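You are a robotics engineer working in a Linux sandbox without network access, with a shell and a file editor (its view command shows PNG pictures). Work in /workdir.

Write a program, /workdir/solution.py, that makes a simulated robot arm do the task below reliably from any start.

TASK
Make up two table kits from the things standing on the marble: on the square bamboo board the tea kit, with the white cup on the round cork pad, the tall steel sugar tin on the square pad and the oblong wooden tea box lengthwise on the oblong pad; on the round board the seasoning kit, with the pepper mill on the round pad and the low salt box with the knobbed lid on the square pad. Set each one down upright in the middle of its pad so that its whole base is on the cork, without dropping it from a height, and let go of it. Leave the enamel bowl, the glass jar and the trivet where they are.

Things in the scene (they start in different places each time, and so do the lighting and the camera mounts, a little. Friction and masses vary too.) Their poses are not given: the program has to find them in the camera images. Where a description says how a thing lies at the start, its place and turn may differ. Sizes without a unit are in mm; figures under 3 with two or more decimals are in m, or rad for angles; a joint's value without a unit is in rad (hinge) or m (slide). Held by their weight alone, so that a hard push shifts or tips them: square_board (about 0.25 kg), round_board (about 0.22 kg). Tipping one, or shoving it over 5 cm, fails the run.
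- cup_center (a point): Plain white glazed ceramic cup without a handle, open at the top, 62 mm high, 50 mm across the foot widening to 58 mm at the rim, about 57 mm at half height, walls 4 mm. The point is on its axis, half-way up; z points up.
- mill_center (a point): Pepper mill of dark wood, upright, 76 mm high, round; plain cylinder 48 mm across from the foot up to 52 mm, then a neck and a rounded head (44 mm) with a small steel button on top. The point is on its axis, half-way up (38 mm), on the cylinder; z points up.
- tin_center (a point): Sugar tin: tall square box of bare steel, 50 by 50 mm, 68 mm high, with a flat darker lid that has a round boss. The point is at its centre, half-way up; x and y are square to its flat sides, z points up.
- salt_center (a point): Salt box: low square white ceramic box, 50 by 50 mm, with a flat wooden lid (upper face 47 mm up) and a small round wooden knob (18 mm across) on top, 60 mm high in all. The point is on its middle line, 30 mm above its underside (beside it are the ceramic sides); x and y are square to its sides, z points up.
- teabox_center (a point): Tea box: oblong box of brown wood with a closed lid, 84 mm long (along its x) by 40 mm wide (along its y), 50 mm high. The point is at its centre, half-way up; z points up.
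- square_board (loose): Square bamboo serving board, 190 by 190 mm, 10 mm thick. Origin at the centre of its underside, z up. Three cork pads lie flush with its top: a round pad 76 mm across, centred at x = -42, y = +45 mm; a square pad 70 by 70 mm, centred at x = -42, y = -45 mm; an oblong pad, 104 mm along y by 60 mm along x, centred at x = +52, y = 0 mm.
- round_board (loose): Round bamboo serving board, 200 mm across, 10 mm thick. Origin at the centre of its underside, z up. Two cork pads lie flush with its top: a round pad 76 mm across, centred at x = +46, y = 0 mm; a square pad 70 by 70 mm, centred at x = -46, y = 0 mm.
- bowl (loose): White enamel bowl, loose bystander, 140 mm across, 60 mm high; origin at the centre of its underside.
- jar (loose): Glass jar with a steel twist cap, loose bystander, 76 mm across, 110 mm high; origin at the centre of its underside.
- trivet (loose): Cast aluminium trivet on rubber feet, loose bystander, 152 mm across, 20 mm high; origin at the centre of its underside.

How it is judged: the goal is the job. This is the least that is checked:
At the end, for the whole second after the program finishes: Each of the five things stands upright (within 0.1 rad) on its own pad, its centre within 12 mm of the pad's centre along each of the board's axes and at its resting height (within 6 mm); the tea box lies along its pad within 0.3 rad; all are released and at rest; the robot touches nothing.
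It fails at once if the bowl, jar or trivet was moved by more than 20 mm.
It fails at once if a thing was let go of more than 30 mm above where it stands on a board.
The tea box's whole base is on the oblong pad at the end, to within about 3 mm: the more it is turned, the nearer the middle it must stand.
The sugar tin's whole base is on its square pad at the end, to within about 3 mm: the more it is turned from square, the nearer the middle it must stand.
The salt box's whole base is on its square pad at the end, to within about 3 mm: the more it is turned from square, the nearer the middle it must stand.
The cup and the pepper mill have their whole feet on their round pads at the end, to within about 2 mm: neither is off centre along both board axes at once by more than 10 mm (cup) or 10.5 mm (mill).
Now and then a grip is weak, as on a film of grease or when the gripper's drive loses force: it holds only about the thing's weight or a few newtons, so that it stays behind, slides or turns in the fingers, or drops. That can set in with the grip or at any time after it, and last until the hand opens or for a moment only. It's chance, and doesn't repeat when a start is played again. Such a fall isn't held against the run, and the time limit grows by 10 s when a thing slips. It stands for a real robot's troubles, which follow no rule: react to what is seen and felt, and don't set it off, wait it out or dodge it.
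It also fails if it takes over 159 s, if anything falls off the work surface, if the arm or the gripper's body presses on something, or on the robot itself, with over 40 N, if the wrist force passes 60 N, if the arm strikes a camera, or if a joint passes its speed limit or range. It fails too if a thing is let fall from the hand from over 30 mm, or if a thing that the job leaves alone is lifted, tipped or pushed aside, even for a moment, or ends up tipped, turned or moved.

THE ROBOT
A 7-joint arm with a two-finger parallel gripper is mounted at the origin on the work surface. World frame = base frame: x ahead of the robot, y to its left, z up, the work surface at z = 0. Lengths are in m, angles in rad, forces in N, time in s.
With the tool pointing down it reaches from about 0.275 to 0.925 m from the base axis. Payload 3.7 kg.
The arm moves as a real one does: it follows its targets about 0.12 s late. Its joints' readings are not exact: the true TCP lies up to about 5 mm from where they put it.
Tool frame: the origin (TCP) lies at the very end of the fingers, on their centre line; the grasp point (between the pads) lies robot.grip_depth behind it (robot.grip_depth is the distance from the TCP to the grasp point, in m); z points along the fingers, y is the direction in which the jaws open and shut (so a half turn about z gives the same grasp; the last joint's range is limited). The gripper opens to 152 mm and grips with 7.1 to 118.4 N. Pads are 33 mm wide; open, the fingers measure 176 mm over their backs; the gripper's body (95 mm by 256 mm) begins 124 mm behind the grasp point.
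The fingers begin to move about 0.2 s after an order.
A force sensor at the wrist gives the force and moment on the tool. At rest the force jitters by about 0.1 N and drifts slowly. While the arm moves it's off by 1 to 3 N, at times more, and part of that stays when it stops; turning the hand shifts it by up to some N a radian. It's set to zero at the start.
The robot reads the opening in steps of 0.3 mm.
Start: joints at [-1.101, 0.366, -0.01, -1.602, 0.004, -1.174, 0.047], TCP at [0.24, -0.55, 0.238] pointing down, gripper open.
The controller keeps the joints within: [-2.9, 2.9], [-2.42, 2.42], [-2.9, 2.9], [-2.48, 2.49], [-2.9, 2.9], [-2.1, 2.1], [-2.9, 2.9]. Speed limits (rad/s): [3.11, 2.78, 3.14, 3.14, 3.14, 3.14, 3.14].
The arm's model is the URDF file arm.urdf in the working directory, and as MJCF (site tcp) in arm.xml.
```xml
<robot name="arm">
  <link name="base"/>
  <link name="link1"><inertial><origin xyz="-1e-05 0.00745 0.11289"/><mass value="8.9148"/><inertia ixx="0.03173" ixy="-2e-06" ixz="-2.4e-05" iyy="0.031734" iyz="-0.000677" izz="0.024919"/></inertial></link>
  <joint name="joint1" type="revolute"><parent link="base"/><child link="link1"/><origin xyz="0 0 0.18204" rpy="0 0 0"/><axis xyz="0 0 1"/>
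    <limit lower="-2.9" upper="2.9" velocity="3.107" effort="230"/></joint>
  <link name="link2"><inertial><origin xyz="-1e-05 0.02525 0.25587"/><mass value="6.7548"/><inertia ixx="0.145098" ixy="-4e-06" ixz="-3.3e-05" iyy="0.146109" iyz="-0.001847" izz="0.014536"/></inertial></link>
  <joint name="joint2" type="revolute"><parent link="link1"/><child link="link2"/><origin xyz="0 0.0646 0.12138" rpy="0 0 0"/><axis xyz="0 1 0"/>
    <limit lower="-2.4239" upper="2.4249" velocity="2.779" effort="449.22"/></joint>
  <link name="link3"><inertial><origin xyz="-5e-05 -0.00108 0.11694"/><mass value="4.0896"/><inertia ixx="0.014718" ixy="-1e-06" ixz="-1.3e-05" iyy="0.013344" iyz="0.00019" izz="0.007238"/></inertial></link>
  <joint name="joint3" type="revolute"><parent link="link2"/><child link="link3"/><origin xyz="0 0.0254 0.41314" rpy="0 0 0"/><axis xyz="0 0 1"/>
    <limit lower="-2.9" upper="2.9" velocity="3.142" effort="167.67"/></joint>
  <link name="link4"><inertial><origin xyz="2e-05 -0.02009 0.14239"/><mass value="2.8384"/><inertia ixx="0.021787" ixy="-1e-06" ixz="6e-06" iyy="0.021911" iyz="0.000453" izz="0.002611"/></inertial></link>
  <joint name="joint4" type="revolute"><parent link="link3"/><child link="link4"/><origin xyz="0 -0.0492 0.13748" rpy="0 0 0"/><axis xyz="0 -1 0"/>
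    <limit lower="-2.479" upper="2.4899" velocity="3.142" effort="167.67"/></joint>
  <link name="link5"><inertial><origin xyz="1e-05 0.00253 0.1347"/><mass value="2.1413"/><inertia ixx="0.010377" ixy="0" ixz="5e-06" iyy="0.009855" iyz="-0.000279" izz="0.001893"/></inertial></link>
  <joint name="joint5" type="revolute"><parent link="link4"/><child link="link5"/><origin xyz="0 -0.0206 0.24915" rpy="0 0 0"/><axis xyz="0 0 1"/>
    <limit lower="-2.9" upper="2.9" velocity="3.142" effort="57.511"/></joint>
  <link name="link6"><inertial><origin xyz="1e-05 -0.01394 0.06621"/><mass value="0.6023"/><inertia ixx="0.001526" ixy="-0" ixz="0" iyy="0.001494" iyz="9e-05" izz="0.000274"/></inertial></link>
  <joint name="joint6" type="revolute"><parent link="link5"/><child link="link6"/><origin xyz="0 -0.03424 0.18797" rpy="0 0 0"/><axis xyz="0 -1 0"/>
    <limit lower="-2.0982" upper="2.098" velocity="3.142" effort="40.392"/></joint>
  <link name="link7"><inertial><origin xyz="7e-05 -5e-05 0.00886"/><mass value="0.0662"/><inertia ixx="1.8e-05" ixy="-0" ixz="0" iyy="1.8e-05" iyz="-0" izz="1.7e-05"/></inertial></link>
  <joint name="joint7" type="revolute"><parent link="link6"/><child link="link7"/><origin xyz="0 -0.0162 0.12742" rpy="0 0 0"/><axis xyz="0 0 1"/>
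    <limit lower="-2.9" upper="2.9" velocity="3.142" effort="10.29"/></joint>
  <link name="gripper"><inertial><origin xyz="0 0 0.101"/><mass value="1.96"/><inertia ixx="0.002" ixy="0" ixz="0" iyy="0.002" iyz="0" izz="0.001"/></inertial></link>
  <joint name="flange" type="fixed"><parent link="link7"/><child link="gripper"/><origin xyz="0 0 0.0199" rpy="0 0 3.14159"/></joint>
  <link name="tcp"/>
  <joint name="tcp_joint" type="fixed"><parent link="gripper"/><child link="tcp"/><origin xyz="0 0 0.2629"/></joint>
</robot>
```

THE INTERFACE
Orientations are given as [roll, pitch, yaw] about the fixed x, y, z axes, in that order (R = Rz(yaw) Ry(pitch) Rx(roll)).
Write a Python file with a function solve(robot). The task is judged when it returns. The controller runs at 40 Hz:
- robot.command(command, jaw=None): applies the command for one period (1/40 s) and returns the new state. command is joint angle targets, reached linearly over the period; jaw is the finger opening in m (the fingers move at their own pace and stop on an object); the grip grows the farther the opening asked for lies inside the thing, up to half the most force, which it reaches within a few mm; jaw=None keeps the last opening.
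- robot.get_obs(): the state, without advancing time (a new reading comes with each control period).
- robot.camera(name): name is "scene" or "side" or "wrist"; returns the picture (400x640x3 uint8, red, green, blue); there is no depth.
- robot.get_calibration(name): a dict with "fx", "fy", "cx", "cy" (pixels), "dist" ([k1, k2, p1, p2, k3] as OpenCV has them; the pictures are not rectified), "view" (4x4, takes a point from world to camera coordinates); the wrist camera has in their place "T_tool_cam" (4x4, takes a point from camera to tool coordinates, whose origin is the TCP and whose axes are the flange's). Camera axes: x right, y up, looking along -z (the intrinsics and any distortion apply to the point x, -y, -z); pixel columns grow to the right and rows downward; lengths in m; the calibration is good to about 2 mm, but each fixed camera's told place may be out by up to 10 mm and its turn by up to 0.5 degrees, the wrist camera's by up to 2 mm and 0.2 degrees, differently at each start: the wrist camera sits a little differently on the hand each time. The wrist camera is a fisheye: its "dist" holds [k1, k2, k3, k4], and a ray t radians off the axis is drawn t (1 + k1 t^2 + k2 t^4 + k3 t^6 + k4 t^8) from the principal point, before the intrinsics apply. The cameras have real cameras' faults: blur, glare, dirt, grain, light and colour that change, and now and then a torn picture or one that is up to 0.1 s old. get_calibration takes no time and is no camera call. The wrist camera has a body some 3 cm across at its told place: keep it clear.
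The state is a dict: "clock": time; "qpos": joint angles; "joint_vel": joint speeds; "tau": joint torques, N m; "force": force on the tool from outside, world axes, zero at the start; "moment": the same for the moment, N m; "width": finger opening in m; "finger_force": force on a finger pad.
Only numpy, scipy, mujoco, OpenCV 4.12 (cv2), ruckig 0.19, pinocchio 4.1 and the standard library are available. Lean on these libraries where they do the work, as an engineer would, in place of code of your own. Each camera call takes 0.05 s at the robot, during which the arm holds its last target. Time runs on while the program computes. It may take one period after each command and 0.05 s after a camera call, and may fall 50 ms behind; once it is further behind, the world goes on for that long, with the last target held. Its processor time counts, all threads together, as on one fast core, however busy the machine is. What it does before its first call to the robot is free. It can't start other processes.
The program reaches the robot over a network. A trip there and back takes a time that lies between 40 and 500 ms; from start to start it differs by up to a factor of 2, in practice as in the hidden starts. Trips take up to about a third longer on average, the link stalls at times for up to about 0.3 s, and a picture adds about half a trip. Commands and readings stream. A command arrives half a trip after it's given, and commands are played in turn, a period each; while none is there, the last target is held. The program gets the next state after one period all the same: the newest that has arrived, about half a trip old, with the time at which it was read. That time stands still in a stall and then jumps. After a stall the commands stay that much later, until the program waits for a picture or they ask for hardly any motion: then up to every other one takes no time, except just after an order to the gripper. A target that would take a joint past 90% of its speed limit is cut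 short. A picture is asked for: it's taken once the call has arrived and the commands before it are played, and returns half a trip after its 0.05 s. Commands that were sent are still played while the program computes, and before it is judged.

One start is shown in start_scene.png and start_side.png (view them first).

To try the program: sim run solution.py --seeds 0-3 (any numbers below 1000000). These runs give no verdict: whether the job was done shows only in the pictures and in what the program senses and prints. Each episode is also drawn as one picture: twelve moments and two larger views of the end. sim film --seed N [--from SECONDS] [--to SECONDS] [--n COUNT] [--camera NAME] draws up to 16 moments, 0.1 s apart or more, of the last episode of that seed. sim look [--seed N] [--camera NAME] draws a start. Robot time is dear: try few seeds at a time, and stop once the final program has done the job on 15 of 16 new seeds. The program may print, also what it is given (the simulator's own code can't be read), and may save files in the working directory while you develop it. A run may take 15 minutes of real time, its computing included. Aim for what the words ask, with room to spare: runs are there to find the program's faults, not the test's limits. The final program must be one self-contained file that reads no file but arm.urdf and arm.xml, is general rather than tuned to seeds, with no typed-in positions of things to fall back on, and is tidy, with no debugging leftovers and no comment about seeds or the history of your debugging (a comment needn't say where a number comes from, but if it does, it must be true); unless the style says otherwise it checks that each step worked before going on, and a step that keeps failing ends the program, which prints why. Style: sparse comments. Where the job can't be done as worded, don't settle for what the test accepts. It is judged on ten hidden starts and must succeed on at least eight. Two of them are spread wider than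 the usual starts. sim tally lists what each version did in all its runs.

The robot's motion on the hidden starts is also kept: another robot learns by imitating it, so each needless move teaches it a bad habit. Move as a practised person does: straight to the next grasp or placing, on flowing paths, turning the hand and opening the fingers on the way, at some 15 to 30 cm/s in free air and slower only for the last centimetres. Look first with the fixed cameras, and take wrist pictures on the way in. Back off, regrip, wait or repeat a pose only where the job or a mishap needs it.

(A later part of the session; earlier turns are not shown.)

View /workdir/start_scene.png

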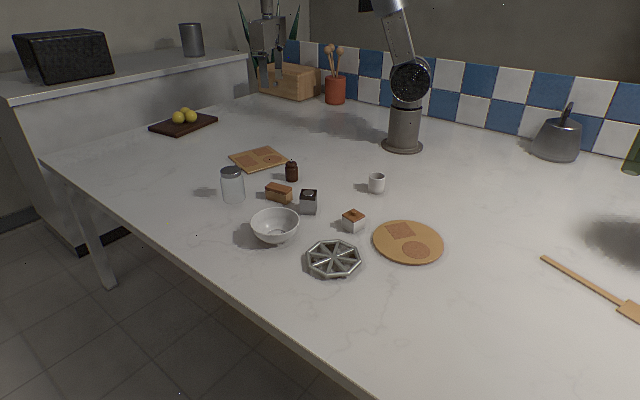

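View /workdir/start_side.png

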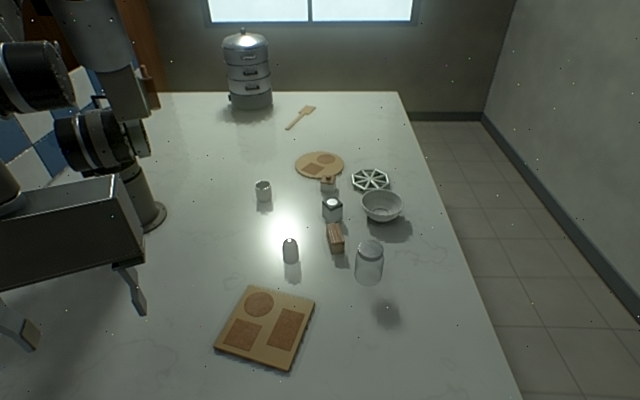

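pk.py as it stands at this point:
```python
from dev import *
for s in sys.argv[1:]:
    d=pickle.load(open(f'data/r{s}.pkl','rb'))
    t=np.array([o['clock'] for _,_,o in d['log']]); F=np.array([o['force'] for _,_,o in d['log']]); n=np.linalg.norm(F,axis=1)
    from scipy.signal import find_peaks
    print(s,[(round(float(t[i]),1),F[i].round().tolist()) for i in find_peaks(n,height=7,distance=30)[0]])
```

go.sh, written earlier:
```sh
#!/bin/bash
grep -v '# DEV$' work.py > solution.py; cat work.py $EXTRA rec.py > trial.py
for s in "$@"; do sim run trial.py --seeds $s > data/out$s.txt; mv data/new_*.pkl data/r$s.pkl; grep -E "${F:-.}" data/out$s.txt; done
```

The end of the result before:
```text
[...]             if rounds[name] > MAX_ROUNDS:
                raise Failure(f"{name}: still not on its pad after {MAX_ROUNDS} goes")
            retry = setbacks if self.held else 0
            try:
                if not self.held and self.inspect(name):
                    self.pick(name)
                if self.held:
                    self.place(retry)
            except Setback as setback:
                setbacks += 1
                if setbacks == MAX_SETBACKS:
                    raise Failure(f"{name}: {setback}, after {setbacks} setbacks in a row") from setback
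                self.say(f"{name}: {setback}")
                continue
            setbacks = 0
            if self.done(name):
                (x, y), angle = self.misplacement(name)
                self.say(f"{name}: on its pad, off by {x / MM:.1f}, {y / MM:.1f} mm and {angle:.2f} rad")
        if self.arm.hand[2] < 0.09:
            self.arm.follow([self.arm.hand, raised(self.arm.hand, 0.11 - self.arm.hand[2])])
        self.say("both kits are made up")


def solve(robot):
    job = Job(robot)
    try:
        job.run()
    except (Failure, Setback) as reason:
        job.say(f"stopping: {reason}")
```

```bash
cd /workdir && awk 'length>120{print FILENAME": "FNR}' solution.py; python3 -m pyflakes solution.py 2>&1 | head; cat drop.py; cat go.sh; F='seed|peaks|:|search|Error|line' EXTRA=drop.py ./go.sh 14; python3 pk.py 14
```

```text


# dev only: let each thing slide out once, part-way through its carry
_step = Arm.step; _init = Job.__init__; _c = collections.Counter()
def _i(self, robot): _init(self, robot); self.arm.job = self
def _s(self, hand):
    n = self.job.held; _c[n] += 1; jaw = self.jaw
    if n in DROP and DROP[n] <= _c[n] < DROP[n] + 12: self.jaw = self.job.grip_width + .0015
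    _step(self, hand); self.jaw = jaw
Job.__init__ = _i; Arm.step = _s
DROP = {"cup": 30, "mill": 28, "tin": 40, "salt": 22, "teabox": 45}
#!/bin/bash
grep -v '# DEV$' work.py > solution.py; cat work.py $EXTRA rec.py > trial.py
for s in "$@"; do sim run trial.py --seeds $s > data/out$s.txt; mv data/new_*.pkl data/r$s.pkl; grep -E "${F:-.}" data/out$s.txt; done
seed 14: ran (97.94 s, 6.38 s of it while the program computed)
  peaks (forces smoothed over 0.04 s; joint_speed as a share of its limit): {'wrist_N': 10.92, 'joint_speed': 0.56}
  printed:
      8.2 s  mill: it slipped out of the fingers
     10.0 s     search mill [0.07, 0.63] [0.524 0.275 0.034] [-0.89  0.46  0.  ] [-0.  0. -1.]
     24.4 s     search mill [0.66] [0.542 0.348 0.01 ] [0. 0. 1.] [-1.  0.  0.]
     24.6 s  mill: on its pad, off by -3.2, 4.5 mm and 0.00 rad
     29.4 s  salt: it slipped out of the fingers
     31.2 s     search salt [0.18, 0.48] [0.58  0.118 0.025] [ 0.68 -0.74  0.  ] [ 0. -0. -1.]
     44.7 s     search salt [0.64] [0.475 0.292 0.01 ] [0. 0. 1.] [-0.8 -0.6  0. ]
     45.0 s  salt: on its pad, off by 0.0, -0.5 mm and 0.00 rad
     49.6 s  tin: it slipped out of the fingers
     51.4 s     search tin [0.1, 0.49] [ 0.351 -0.127  0.025] [-0.18 -0.98  0.  ] [-0. -0. -1.]
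     66.1 s     search tin [0.68] [ 0.423 -0.328  0.01 ] [0. 0. 1.] [0.93 0.36 0.  ]
     66.4 s  tin: on its pad, off by 2.2, -0.8 mm and 0.00 rad
     71.8 s  teabox: it slipped out of the fingers
     73.4 s     search teabox [0.58, 0.58] [ 0.498 -0.261  0.01 ] [0. 0. 1.] [-0.15  0.99  0.  ]
     77.1 s  teabox: it slipped out of the fingers
     78.7 s     search teabox [0.58, 0.59] [ 0.492 -0.26   0.01 ] [0. 0. 1.] [ 0.14 -0.99  0.  ]
     84.1 s  teabox: on its pad, off by -2.0, -0.7 mm and -0.02 rad
     89.0 s  cup: it slipped out of the fingers
     90.8 s     search cup [0.61] [ 0.485 -0.099  0.   ] [0. 0. 1.] [1. 0. 0.]
     95.7 s  cup: on its pad, off by -0.2, -0.3 mm and 0.00 rad
seed 14 drawn, picture: /workdir/pics/film_39_14.png
14 [(16.3, [2.0, 2.0, 7.0]), (21.2, [1.0, 1.0, 9.0]), (36.3, [6.0, -1.0, -4.0]), (41.4, [-2.0, 1.0, 9.0]), (47.9, [7.0, 3.0, -2.0]), (55.7, [-7.0, -0.0, 2.0]), (63.2, [-3.0, -1.0, 10.0]), (87.5, [-6.0, -2.0, 4.0])]
```

```bash
cd /workdir && md5sum solution.py && sim run solution.py --seeds 100-103 | tee data/final_a.txt
```

```text
a2e0605a0219958bbfbc430c446cd979  solution.py
seed 100: ran (43.41 s, 2.41 s of it while the program computed)
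  peaks (forces smoothed over 0.04 s; joint_speed as a share of its limit): {'wrist_N': 23.9, 'joint_speed': 0.36}
  printed:
     10.5 s  cup: on its pad, off by 0.7, -0.4 mm and 0.00 rad
     17.5 s  teabox: on its pad, off by 1.0, 0.9 mm and 0.01 rad
     23.4 s  tin: it has shifted in the fingers
     27.1 s  tin: on its pad, off by -2.4, -1.3 mm and -0.01 rad
     34.4 s  salt: on its pad, off by 0.0, -1.5 mm and 0.02 rad
     41.2 s  mill: on its pad, off by -0.1, -0.4 mm and 0.00 rad
     42.1 s  both kits are made up
seed 101: ran (46.08 s, 2.52 s of it while the program computed)
  peaks (forces smoothed over 0.04 s; joint_speed as a share of its limit): {'wrist_N': 16.21, 'joint_speed': 0.49}
  printed:
     10.3 s  tin: on its pad, off by 1.1, 0.8 mm and 0.00 rad
     16.9 s  teabox: on its pad, off by -3.4, 0.7 mm and -0.01 rad
     24.4 s  salt: on its pad, off by -1.4, 0.1 mm and 0.01 rad
     31.8 s  cup: it slid in the fingers
     36.7 s  cup: on its pad, off by -0.0, -3.2 mm and 0.00 rad
     43.9 s  mill: on its pad, off by 1.3, 3.1 mm and 0.00 rad
     44.7 s  both kits are made up
seed 102: ran (46.66 s, 2.4 s of it while the program computed)
  peaks (forces smoothed over 0.04 s; joint_speed as a share of its limit): {'wrist_N': 5.24, 'joint_speed': 0.44}
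  printed:
      9.8 s  mill: on its pad, off by 0.8, -0.2 mm and 0.00 rad
     14.1 s  cup: it slipped out of the fingers
     22.8 s  salt: on its pad, off by 1.2, 0.7 mm and -0.03 rad
     30.8 s  cup: on its pad, off by 0.9, 0.4 mm and 0.00 rad
     37.9 s  teabox: on its pad, off by 3.0, -0.8 mm and 0.01 rad
     44.5 s  tin: on its pad, off by 0.1, 0.3 mm and 0.02 rad
     45.3 s  both kits are made up
seed 103: ran (46.56 s, 2.12 s of it while the program computed)
  peaks (forces smoothed over 0.04 s; joint_speed as a share of its limit): {'wrist_N': 11.56, 'joint_speed': 0.19}
  printed:
     11.2 s  cup: on its pad, off by 0.5, -0.0 mm and 0.00 rad
     19.9 s  teabox: on its pad, off by -1.3, -1.3 mm and -0.05 rad
     29.4 s  mill: on its pad, off by 0.2, -2.0 mm and 0.00 rad
     36.1 s  salt: on its pad, off by -0.5, 0.4 mm and -0.01 rad
     44.3 s  tin: on its pad, off by -0.6, 0.8 mm and 0.01 rad
     45.2 s  both kits are made up
seed 100 drawn, picture: /workdir/pics/film_43_100.png
seed 101 drawn, picture: /workdir/pics/film_43_101.png
seed 102 drawn, picture: /workdir/pics/film_43_102.png
seed 103 drawn, picture: /workdir/pics/film_43_103.png
4 run
```

View /workdir/pics/film_43_100.png

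View /workdir/pics/film_43_101.png

View /workdir/pics/film_43_102.png

View /workdir/pics/film_43_103.png

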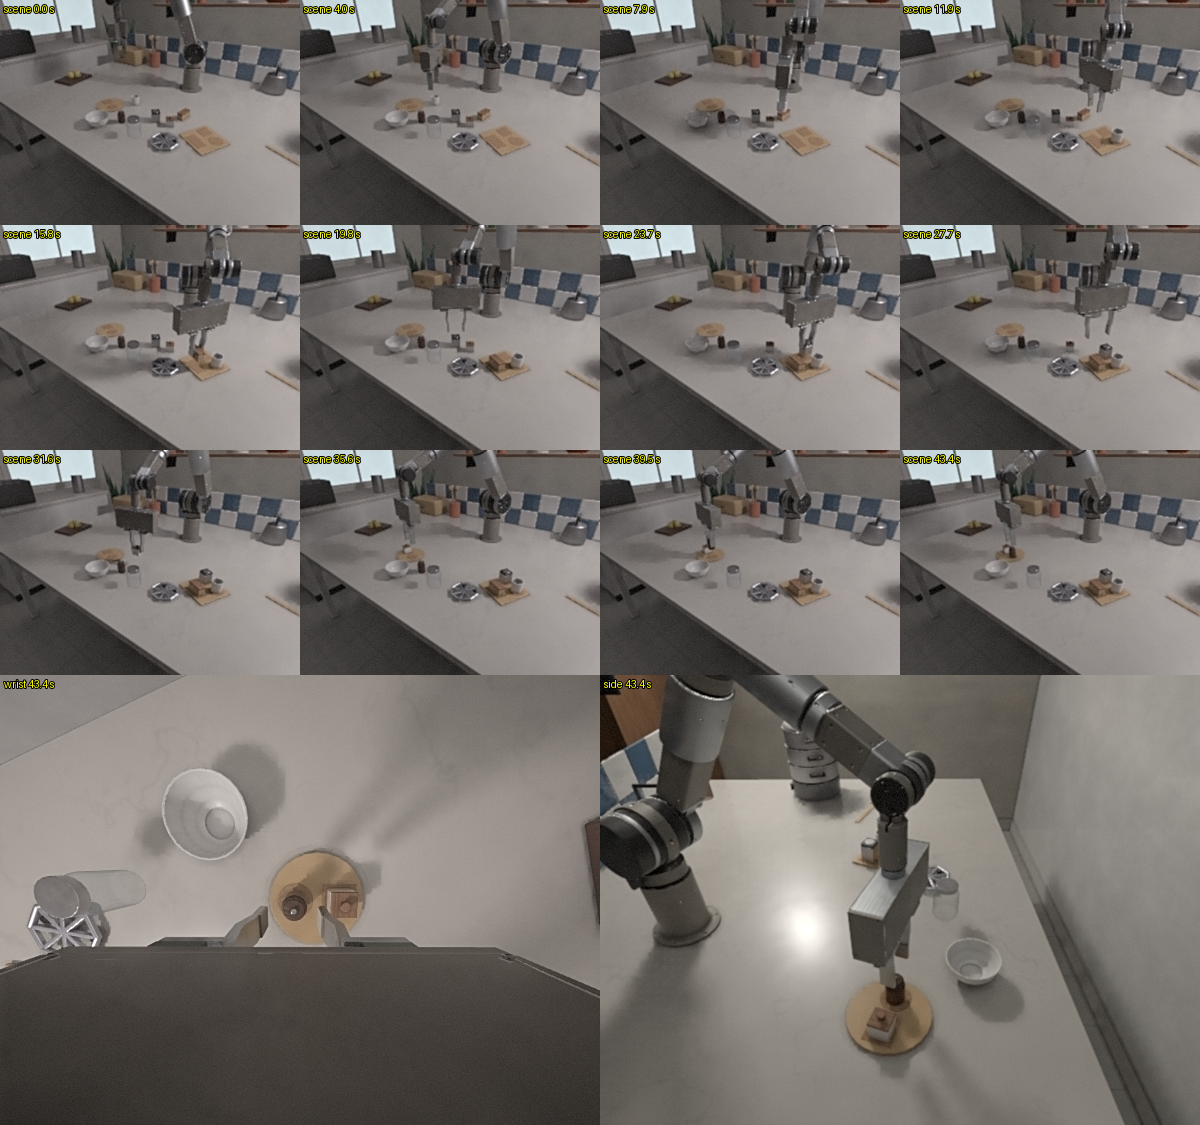

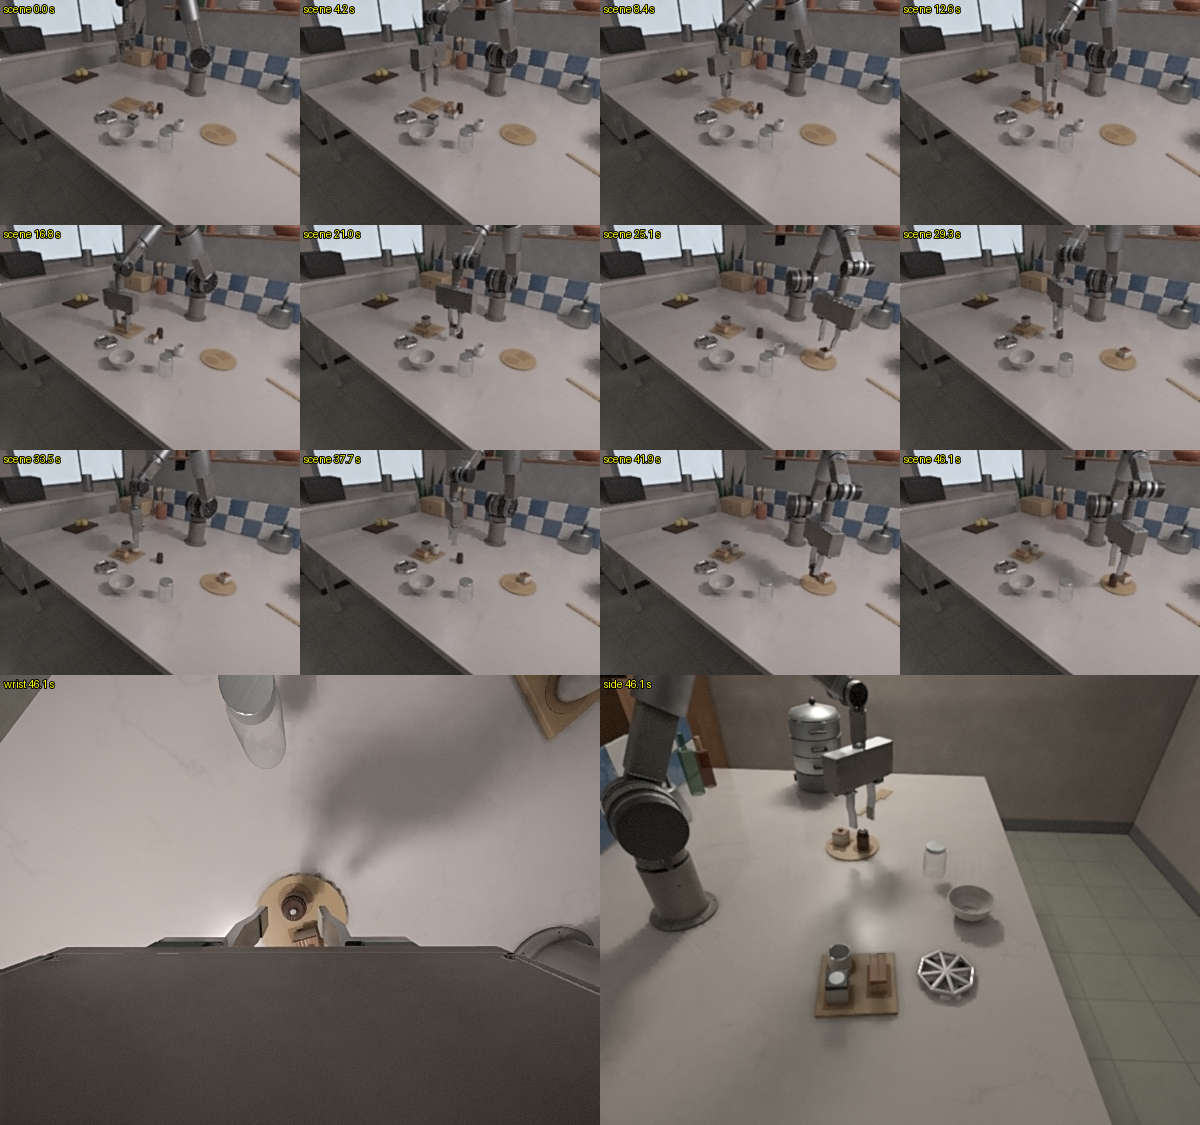

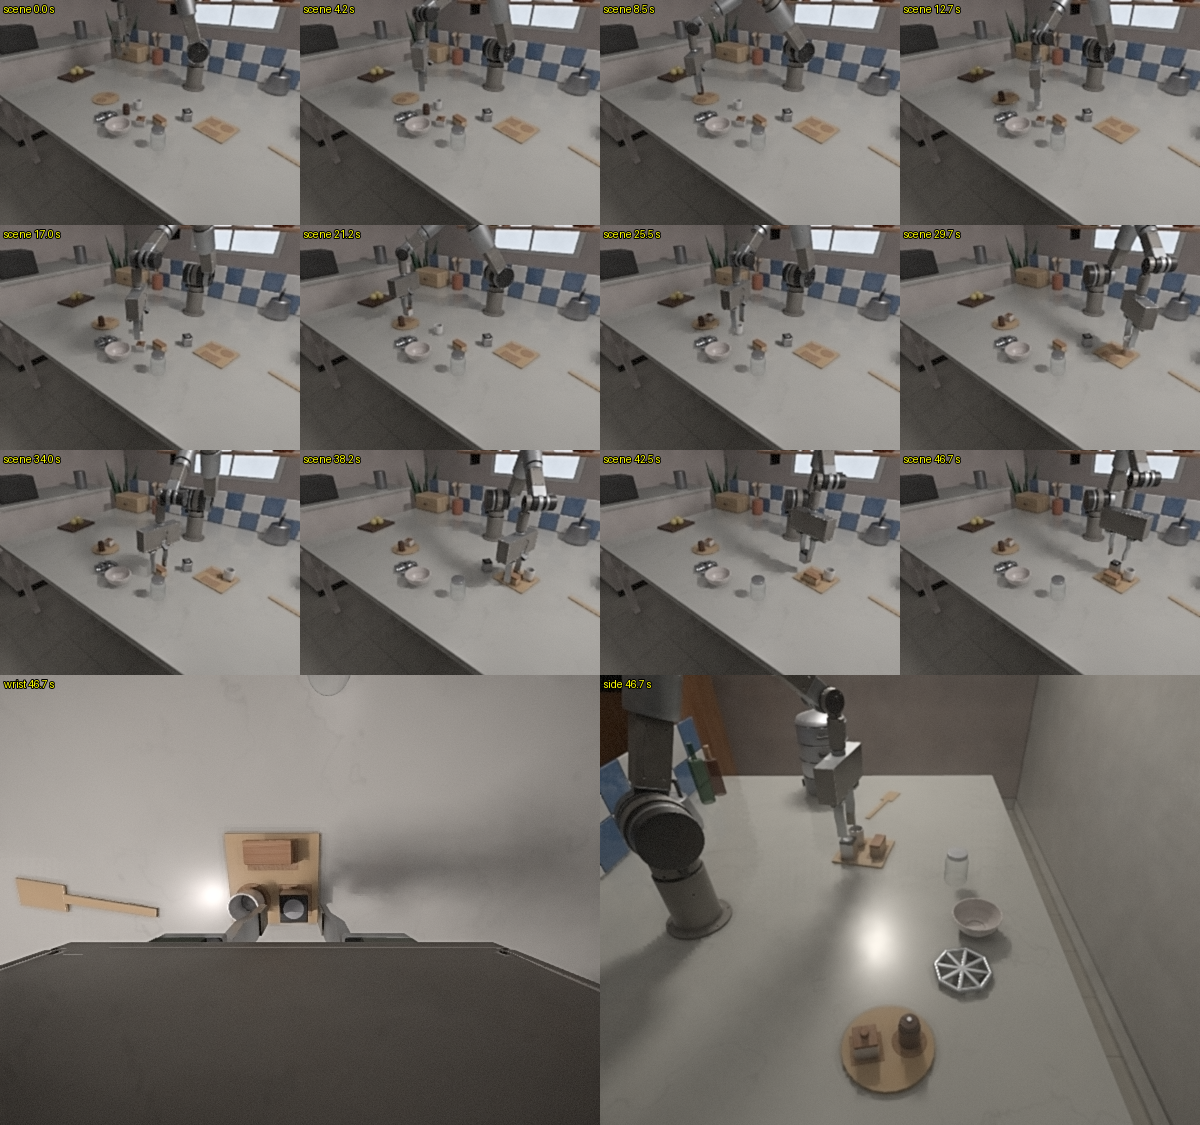

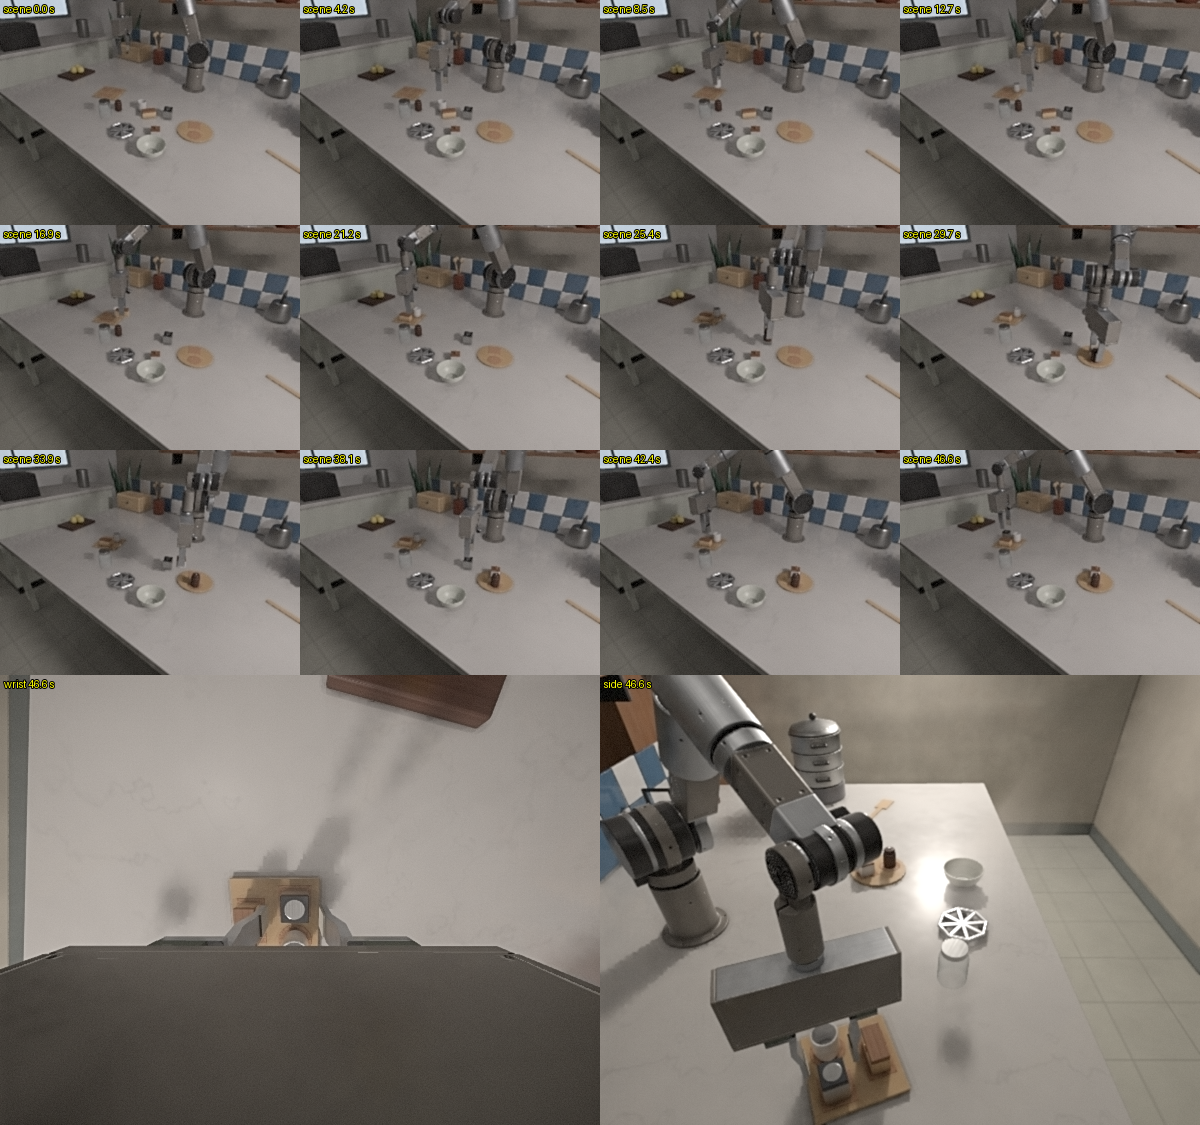

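```bash
cd /workdir && sim film --seed 101 --from 30.4 --to 33.4 --n 16 --camera side; sim film --seed 100 --from 20.5 --to 27.5 --n 16 --camera wrist
```

```text
picture: /workdir/pics/part_0_101.png
picture: /workdir/pics/part_1_100.png
```

View /workdir/pics/part_0_101.png

View /workdir/pics/part_1_100.png

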